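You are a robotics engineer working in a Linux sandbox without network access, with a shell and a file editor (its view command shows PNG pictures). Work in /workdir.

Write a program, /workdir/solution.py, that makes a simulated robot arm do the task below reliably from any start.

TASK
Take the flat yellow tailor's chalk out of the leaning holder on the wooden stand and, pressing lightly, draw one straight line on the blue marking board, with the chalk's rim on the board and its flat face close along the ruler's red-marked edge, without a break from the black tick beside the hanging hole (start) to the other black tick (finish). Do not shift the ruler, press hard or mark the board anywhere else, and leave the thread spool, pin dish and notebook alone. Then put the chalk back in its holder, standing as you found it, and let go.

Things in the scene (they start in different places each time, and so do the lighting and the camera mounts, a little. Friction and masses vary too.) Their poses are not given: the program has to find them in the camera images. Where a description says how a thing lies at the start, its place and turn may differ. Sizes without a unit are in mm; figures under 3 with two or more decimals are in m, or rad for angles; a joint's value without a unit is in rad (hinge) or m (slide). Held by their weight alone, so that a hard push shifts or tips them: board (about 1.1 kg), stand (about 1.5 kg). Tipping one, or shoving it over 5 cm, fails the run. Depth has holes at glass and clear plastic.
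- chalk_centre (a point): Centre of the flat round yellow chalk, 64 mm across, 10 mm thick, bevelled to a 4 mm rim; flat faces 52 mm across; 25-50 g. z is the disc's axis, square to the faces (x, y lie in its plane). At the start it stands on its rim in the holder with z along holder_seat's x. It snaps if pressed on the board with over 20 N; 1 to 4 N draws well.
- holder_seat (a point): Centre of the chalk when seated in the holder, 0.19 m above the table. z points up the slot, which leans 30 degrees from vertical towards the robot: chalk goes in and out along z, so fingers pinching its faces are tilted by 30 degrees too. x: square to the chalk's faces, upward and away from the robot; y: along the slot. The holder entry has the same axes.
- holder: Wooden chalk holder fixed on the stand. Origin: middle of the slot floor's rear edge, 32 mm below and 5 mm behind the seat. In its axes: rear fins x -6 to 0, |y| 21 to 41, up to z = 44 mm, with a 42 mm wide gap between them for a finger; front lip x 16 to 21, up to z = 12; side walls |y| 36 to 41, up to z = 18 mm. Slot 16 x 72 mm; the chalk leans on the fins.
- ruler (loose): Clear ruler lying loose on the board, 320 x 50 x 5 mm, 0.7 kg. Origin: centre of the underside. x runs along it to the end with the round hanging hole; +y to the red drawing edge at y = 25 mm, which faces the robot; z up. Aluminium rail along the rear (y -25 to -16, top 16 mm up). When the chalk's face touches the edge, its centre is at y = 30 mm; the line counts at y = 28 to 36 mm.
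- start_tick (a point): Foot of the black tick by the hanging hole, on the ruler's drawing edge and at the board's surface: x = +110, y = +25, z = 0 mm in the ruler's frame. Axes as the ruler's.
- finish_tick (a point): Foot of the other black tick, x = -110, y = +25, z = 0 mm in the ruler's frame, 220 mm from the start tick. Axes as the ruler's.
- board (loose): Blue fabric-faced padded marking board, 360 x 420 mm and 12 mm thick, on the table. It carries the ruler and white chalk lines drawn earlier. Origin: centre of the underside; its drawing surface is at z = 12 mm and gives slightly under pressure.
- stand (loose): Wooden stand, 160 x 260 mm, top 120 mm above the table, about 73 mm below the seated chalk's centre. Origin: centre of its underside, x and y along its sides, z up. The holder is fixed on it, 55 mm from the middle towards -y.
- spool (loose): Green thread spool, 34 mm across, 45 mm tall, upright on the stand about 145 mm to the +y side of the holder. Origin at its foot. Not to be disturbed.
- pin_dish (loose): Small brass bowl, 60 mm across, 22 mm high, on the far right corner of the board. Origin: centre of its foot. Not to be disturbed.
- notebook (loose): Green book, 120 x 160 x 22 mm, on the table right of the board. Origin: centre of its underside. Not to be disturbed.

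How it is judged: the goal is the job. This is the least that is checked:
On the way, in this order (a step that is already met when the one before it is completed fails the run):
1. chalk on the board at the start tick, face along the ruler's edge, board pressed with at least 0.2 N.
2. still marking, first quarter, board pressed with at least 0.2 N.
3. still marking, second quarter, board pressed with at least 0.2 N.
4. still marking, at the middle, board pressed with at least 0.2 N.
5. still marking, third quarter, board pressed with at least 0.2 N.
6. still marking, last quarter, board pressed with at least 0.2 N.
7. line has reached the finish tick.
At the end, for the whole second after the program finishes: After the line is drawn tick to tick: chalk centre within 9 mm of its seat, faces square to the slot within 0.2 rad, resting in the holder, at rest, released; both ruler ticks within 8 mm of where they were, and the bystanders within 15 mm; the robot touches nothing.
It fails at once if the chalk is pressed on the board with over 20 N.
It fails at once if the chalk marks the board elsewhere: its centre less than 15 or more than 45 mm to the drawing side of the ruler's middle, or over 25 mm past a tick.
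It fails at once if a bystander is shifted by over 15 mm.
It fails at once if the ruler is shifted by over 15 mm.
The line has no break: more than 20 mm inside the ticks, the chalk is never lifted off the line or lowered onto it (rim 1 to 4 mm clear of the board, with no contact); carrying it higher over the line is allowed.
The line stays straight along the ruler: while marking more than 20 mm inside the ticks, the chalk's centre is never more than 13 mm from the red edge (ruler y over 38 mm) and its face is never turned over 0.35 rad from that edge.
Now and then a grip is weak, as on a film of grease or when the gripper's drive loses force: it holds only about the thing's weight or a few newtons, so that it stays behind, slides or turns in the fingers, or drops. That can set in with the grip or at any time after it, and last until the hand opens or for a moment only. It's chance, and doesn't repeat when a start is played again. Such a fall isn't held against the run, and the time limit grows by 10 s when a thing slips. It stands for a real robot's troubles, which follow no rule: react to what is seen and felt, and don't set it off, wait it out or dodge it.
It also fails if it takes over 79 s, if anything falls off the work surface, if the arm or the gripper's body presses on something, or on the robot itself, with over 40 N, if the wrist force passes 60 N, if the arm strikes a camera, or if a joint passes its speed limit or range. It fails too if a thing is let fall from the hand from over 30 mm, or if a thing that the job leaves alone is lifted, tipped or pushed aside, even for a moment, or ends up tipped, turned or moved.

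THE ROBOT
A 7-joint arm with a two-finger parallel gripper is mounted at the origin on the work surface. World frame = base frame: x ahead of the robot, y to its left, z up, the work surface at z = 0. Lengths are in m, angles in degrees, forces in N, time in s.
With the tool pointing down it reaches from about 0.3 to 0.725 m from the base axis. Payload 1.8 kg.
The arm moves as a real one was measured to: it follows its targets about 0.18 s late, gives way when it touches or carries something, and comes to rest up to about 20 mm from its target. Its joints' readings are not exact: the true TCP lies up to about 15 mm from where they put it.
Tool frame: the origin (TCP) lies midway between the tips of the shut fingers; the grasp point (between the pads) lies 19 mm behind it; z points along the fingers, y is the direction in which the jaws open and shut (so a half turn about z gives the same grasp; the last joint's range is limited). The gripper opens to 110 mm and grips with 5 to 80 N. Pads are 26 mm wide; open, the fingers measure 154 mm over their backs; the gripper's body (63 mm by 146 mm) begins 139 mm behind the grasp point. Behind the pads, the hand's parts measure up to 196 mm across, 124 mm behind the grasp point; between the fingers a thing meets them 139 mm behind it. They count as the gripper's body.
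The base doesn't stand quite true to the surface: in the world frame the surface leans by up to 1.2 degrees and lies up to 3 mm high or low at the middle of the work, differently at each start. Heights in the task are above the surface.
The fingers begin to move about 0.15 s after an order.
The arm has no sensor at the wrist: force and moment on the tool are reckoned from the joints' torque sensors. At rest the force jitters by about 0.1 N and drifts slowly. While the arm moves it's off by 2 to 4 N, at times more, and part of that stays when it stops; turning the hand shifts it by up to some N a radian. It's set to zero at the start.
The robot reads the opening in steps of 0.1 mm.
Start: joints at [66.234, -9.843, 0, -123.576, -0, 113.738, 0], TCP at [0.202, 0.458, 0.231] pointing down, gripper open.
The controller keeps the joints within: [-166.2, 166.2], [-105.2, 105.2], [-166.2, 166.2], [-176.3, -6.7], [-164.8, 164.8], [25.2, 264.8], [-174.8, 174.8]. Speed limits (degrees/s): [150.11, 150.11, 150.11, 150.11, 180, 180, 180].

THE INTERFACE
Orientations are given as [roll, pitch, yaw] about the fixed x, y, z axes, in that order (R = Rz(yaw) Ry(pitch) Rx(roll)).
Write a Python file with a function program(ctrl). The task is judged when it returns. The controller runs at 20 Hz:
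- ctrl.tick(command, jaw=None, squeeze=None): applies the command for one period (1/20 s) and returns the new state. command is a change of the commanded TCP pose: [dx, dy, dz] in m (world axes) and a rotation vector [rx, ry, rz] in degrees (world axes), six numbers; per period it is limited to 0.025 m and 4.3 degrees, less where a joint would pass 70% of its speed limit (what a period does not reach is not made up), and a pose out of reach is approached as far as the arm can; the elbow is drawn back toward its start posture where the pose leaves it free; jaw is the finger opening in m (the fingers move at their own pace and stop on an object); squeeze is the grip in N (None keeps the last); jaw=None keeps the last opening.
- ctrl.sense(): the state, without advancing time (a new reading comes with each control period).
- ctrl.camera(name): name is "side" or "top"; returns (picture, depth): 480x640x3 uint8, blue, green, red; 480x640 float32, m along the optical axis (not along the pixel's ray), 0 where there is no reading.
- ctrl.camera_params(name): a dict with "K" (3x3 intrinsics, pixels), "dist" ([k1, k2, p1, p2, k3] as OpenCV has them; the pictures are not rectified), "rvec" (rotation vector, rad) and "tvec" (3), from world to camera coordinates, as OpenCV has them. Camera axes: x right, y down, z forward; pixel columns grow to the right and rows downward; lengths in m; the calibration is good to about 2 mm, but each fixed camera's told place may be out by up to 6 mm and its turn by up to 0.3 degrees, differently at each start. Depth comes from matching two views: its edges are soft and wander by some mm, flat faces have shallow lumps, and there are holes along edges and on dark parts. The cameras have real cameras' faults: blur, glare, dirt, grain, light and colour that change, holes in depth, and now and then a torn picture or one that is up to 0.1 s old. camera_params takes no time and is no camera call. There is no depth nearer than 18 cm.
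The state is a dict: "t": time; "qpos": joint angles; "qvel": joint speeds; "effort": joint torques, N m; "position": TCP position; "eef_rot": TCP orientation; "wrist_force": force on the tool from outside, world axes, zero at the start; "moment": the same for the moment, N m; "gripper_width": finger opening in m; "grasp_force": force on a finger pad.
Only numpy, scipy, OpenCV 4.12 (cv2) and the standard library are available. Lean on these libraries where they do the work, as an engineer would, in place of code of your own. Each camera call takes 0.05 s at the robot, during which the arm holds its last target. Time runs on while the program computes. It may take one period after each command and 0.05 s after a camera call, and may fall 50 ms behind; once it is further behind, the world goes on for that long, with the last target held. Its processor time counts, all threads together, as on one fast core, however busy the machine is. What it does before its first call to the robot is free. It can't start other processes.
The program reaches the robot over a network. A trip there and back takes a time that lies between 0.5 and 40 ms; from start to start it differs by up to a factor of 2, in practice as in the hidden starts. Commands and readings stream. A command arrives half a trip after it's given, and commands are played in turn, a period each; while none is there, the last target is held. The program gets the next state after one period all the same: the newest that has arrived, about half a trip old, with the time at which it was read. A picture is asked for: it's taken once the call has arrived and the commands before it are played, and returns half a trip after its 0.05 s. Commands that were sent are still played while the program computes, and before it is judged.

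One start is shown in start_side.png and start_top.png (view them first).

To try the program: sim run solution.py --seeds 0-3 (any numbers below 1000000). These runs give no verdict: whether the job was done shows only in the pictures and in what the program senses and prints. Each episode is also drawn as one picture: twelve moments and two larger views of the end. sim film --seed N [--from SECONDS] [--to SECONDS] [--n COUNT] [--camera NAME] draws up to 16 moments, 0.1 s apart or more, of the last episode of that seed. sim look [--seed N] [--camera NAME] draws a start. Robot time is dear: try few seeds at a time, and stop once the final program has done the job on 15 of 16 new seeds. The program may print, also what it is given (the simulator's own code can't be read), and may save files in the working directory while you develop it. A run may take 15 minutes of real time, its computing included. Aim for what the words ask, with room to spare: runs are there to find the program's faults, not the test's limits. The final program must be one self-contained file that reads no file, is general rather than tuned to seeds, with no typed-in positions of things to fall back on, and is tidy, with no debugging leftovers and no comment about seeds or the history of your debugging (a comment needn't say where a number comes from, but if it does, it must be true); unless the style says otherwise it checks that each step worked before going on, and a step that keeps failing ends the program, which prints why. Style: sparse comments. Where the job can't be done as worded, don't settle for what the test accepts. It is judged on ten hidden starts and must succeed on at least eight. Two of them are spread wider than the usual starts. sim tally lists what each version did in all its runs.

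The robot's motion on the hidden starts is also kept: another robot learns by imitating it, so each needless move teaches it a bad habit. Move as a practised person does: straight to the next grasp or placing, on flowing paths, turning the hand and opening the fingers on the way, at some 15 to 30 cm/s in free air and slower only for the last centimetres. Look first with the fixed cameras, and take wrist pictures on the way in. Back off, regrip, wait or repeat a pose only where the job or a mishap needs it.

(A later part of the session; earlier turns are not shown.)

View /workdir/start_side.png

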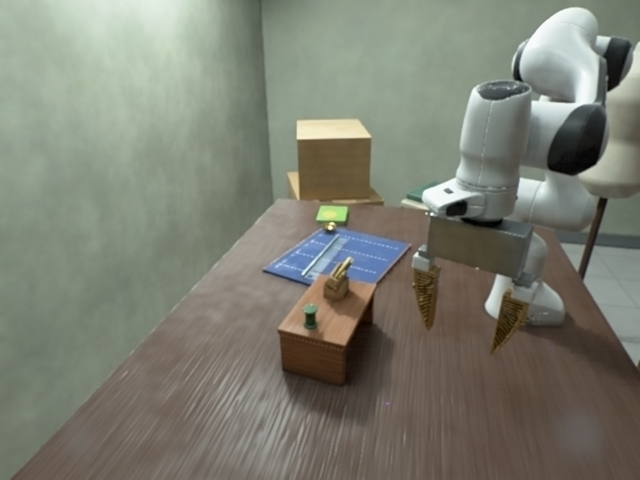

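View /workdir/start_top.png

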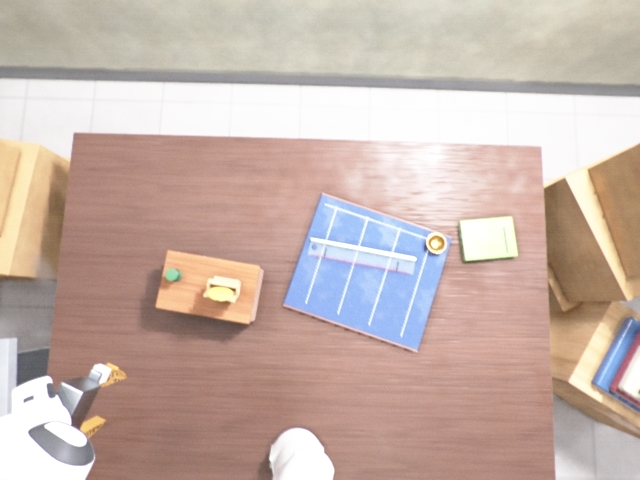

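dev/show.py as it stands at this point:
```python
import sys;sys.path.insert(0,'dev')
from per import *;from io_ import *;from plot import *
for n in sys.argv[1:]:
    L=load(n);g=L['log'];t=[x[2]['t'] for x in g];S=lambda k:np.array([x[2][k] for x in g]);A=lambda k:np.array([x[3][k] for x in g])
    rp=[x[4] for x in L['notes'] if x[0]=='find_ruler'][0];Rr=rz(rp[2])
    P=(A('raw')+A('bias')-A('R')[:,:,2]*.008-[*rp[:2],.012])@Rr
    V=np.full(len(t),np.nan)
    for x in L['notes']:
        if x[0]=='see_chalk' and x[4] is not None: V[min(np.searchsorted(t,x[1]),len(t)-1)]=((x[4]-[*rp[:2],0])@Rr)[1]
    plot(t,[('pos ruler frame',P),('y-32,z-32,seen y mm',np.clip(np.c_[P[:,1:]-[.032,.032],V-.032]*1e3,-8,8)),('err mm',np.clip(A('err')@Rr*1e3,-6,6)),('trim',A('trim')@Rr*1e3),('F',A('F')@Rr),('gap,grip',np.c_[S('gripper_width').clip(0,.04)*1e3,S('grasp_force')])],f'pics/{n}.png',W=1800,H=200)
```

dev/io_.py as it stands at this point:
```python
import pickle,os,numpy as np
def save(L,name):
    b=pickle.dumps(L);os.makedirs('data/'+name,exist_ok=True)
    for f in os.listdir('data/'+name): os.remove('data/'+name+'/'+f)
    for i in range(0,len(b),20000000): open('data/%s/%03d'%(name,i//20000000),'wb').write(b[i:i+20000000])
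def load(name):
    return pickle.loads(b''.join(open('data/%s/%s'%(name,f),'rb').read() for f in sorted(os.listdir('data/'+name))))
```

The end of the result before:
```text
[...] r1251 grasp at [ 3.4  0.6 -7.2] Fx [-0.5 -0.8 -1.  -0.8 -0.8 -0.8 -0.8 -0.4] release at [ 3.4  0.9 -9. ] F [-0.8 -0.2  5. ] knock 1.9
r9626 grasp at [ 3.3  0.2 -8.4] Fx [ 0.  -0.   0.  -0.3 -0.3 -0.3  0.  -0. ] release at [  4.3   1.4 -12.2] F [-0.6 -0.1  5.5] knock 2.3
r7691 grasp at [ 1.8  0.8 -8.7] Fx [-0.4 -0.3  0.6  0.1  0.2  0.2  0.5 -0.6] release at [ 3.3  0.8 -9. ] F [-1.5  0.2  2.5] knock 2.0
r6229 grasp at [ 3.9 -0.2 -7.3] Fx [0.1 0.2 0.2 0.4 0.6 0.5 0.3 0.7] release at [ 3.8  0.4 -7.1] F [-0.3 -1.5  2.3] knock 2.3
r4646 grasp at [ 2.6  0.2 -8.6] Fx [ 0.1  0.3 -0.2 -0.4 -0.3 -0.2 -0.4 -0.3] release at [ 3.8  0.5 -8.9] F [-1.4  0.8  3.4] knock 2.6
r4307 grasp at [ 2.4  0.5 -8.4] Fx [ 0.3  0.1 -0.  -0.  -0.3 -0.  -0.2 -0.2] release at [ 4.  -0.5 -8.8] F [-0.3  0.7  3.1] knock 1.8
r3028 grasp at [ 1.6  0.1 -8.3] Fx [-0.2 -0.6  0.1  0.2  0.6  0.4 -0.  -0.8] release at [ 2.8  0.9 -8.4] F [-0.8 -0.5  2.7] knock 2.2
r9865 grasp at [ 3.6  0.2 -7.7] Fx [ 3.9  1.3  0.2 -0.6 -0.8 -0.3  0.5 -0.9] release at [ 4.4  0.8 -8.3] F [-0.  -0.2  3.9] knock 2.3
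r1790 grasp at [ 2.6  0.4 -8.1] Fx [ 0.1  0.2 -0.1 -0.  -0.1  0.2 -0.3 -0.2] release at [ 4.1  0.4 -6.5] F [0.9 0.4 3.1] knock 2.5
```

```bash
cd /workdir; python3 dev/show.py r6819 r1991 r1251 r9626 r1790 r9865; python3 - <<'E'
import sys;sys.path[:0]=['dev']
from io_ import *;import cv2
def pick(n):
    a=cv2.imread(f'pics/{n}.png');return np.vstack([a[200:400],a[800:1200]])
cv2.imwrite('pics/b.png',np.vstack([pick(n) for n in('r6819','r1991','r1251')]))
cv2.imwrite('pics/c.png',np.vstack([pick(n) for n in('r9626','r1790','r9865')]))
cv2.imwrite('pics/d.png',np.hstack([load(n)['end']['top'][1][0] for n in('r4307','r9865','r1790')]))
E
```

View /workdir/pics/b.png

View /workdir/pics/c.png

View /workdir/pics/d.png

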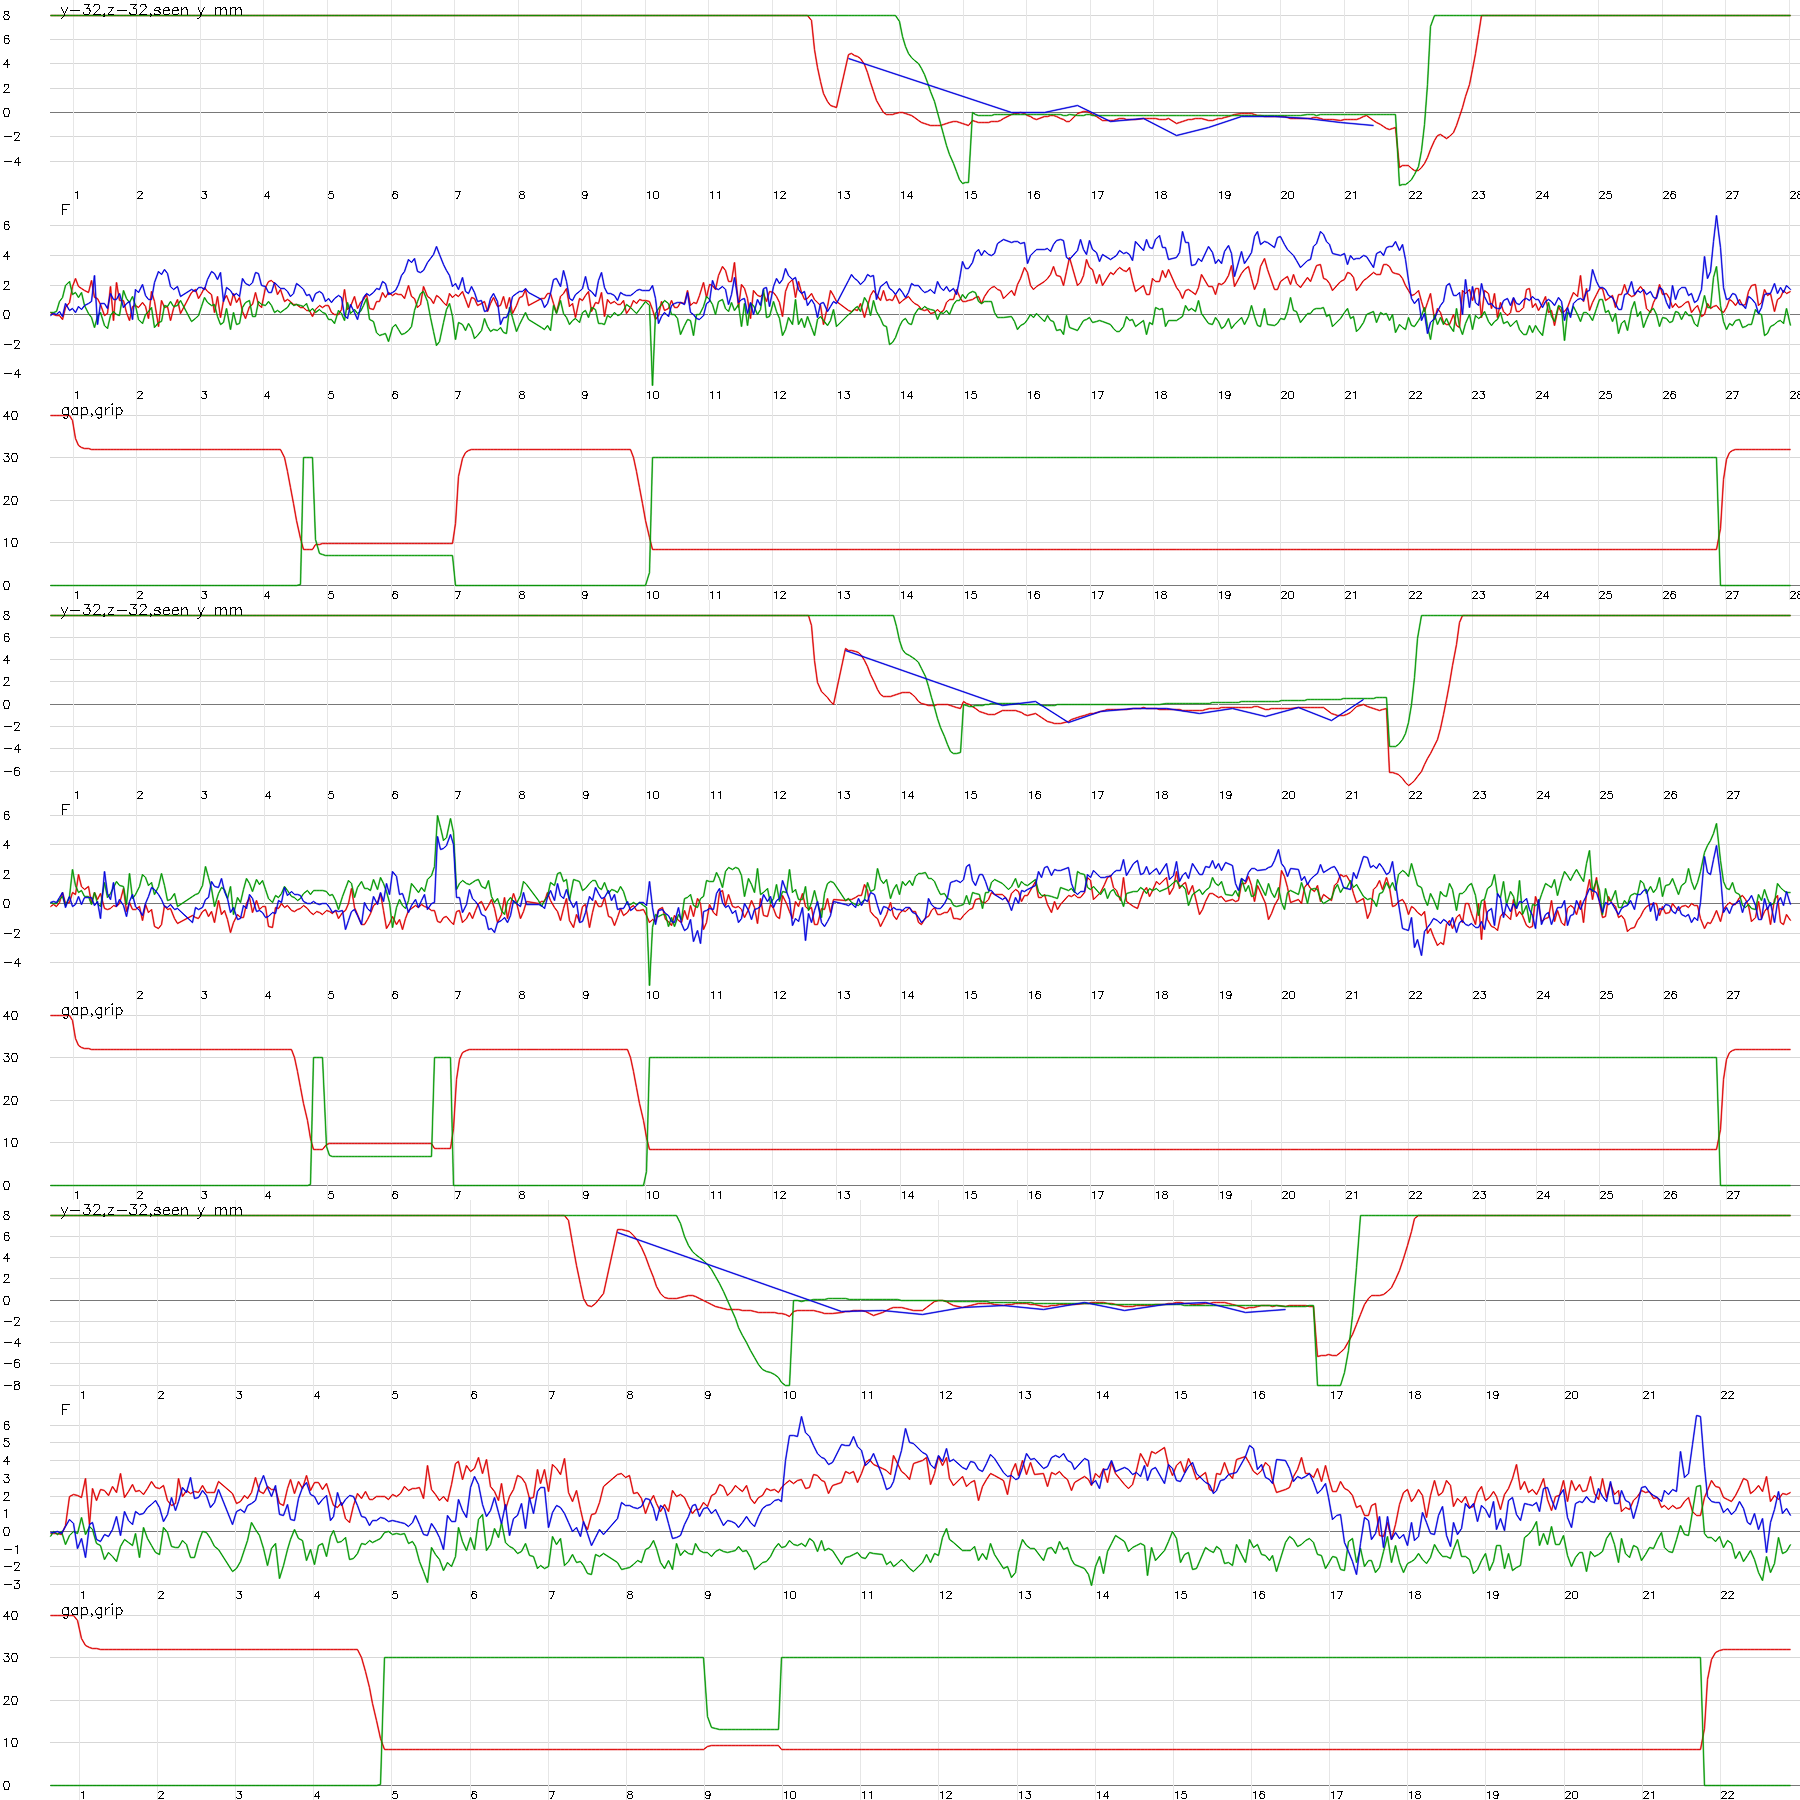

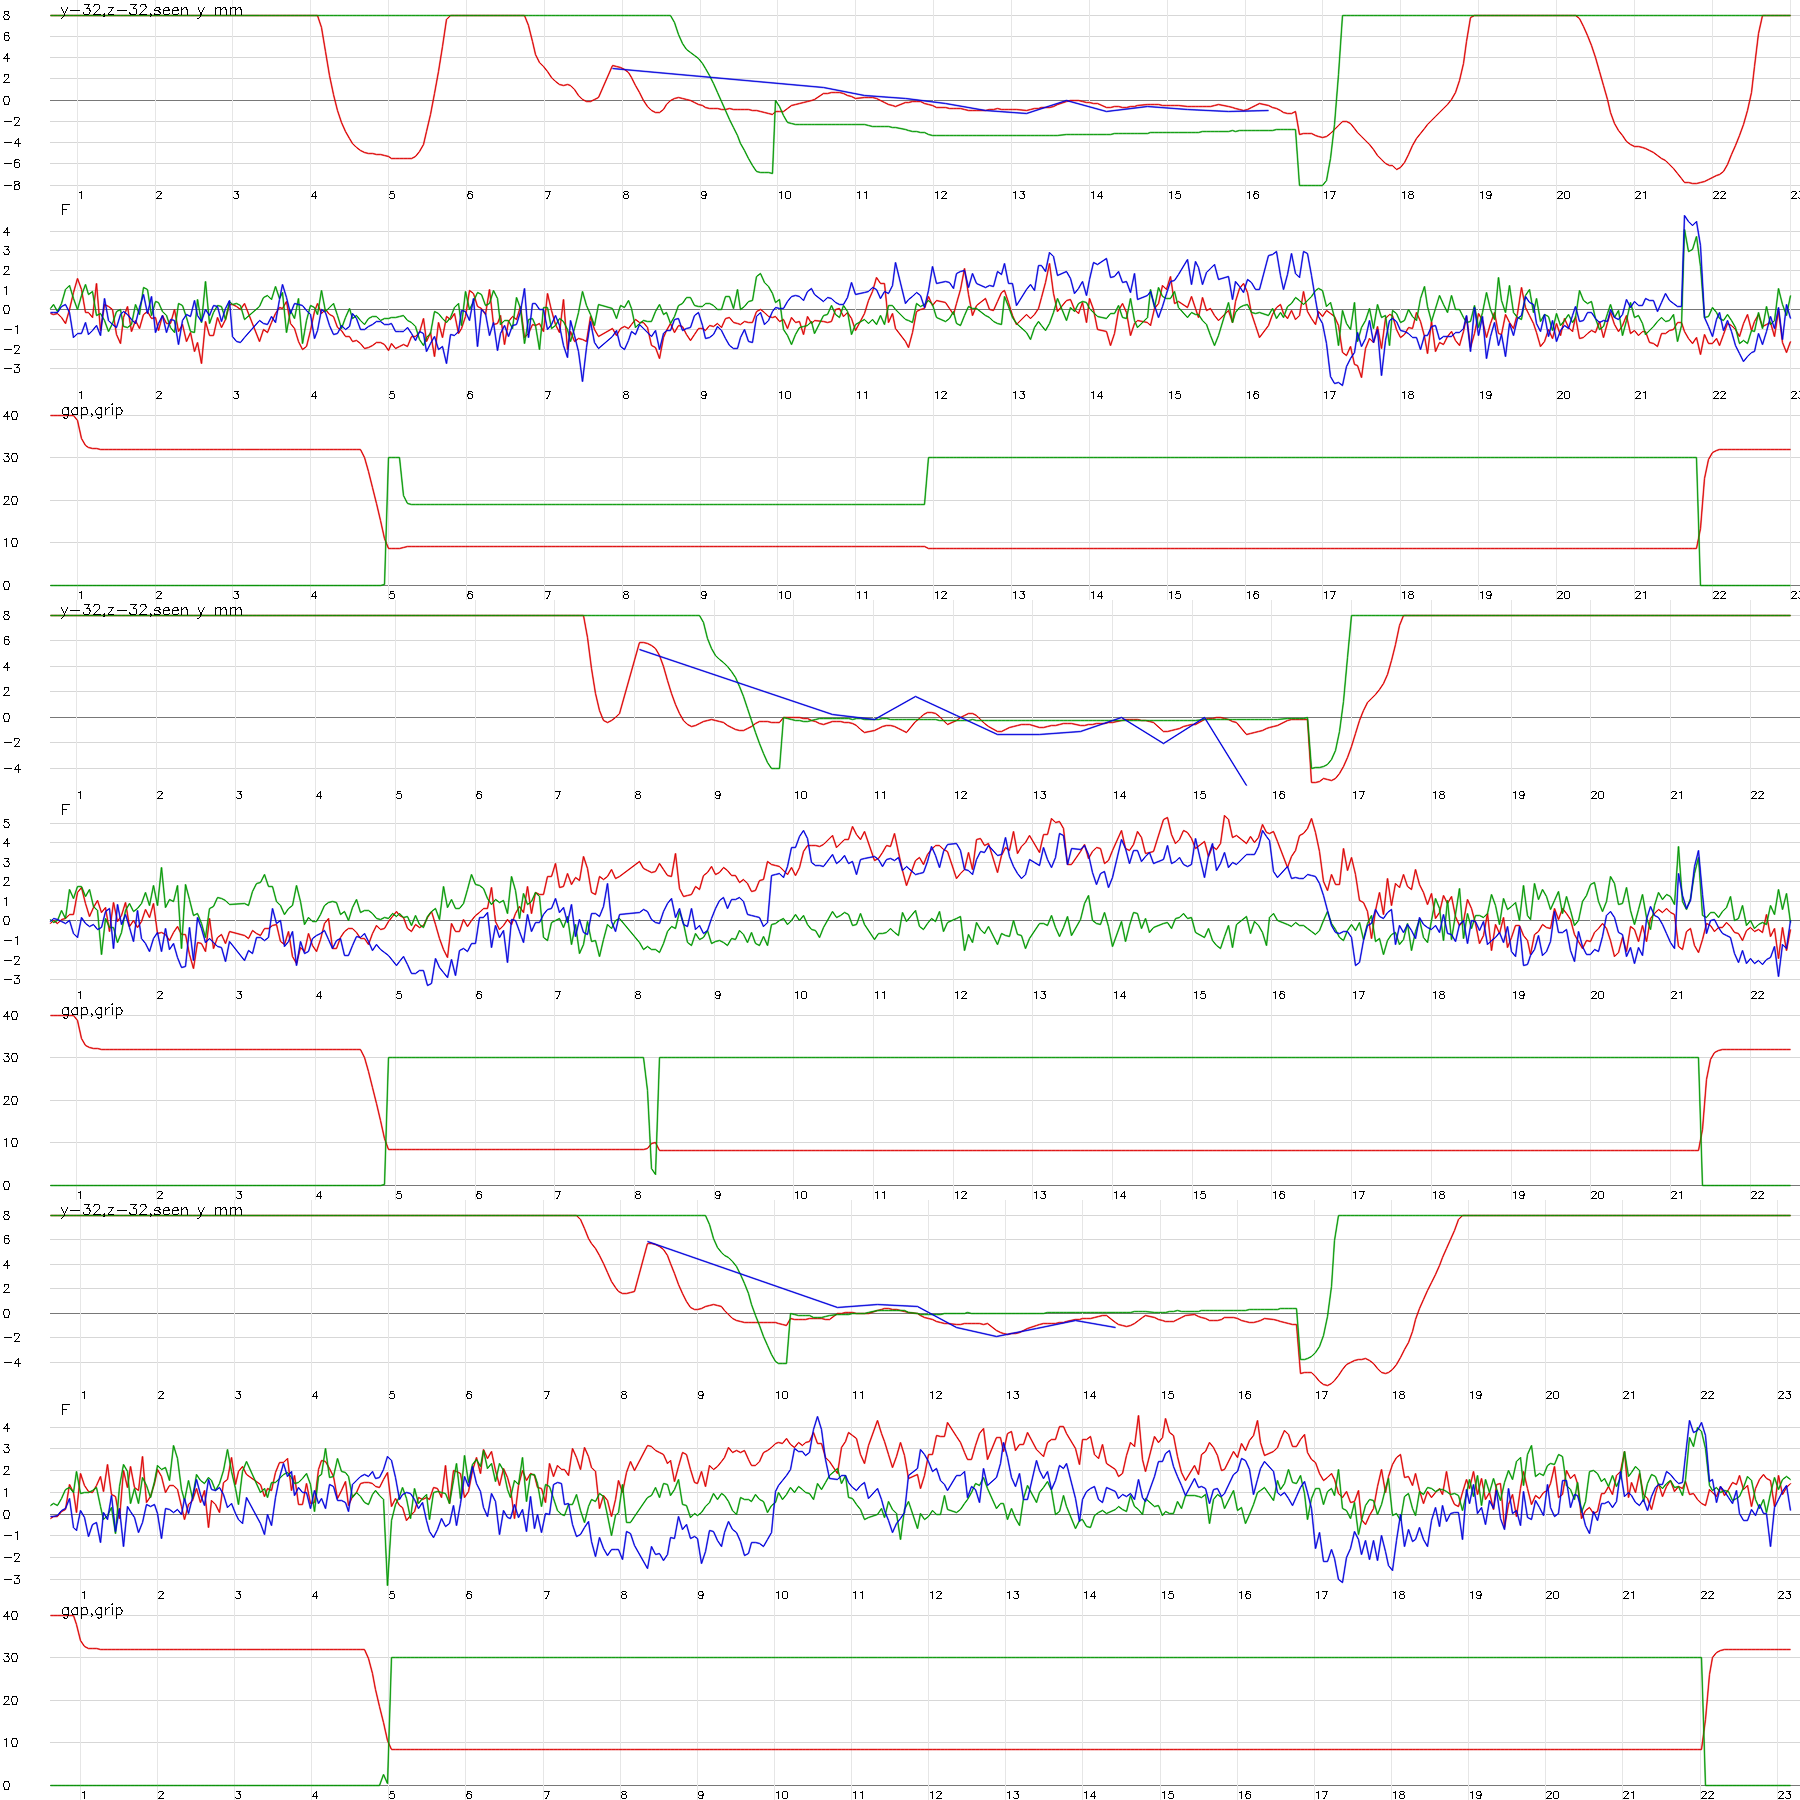

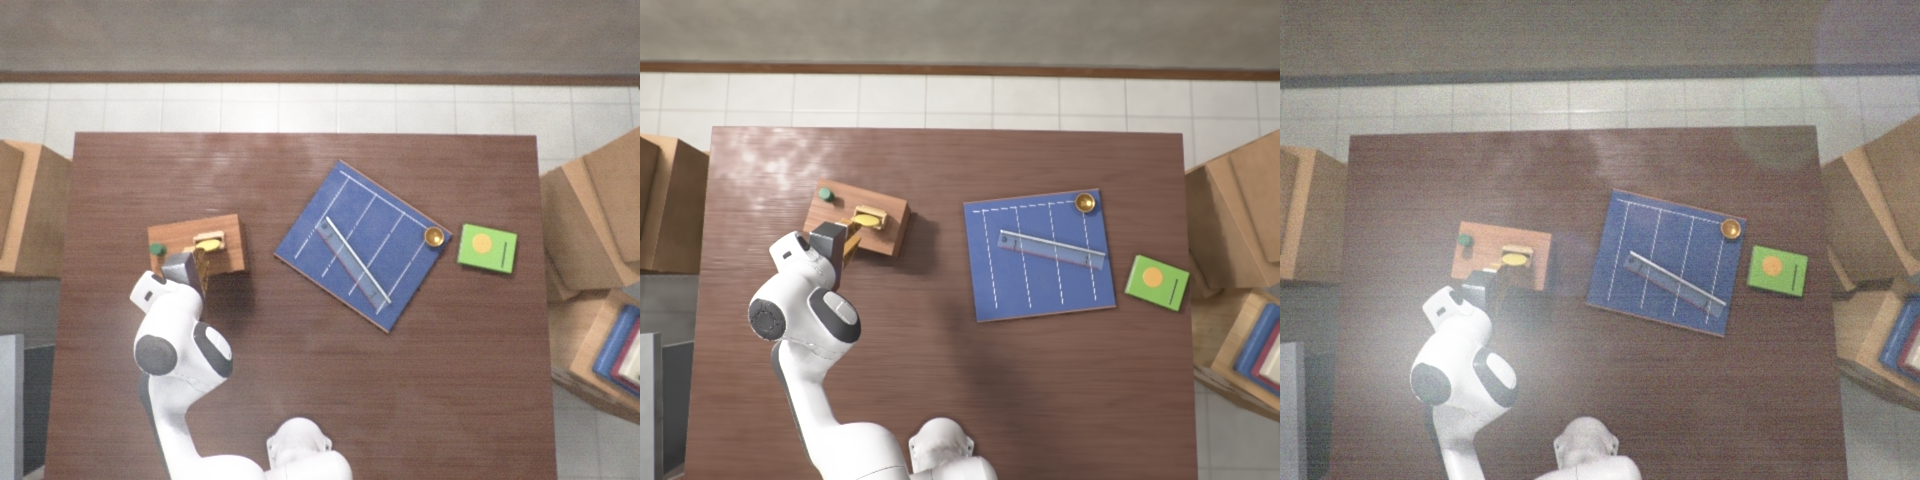

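```bash
cd /workdir; python3 - <<'E'
import sys;sys.path[:0]=['dev','.']
from io_ import *;import cv2,solution as S
rows=[]
for n in('r4307','r9865'):
    L=load(n);cam=S.Camera(L['top_p']);S.level(cam,S.merge([p[1] for p in L['pics'][:4]])[1]);rp=[x[4] for x in L['notes'] if x[0]=='find_ruler'][0];u,v=cam.project(np.r_[rp[:2],0]).astype(int);r=[]
    for de in(S.merge([p[1] for p in L['pics'][:4]])[1],S.merge(L['end']['top'])[1]):
        h=(de==0).astype(np.uint8);c=cv2.morphologyEx(cv2.morphologyEx(h,cv2.MORPH_CLOSE,np.ones((3,3))),cv2.MORPH_OPEN,np.ones((5,5)))
        r+=[x[v-60:v+60,u-70:u+70]*255 for x in(h,c)]
    rows.append(np.hstack(r))
cv2.imwrite('pics/a.png',cv2.resize(np.vstack(rows),None,fx=3,fy=3,interpolation=0))
E
```

View /workdir/pics/a.png

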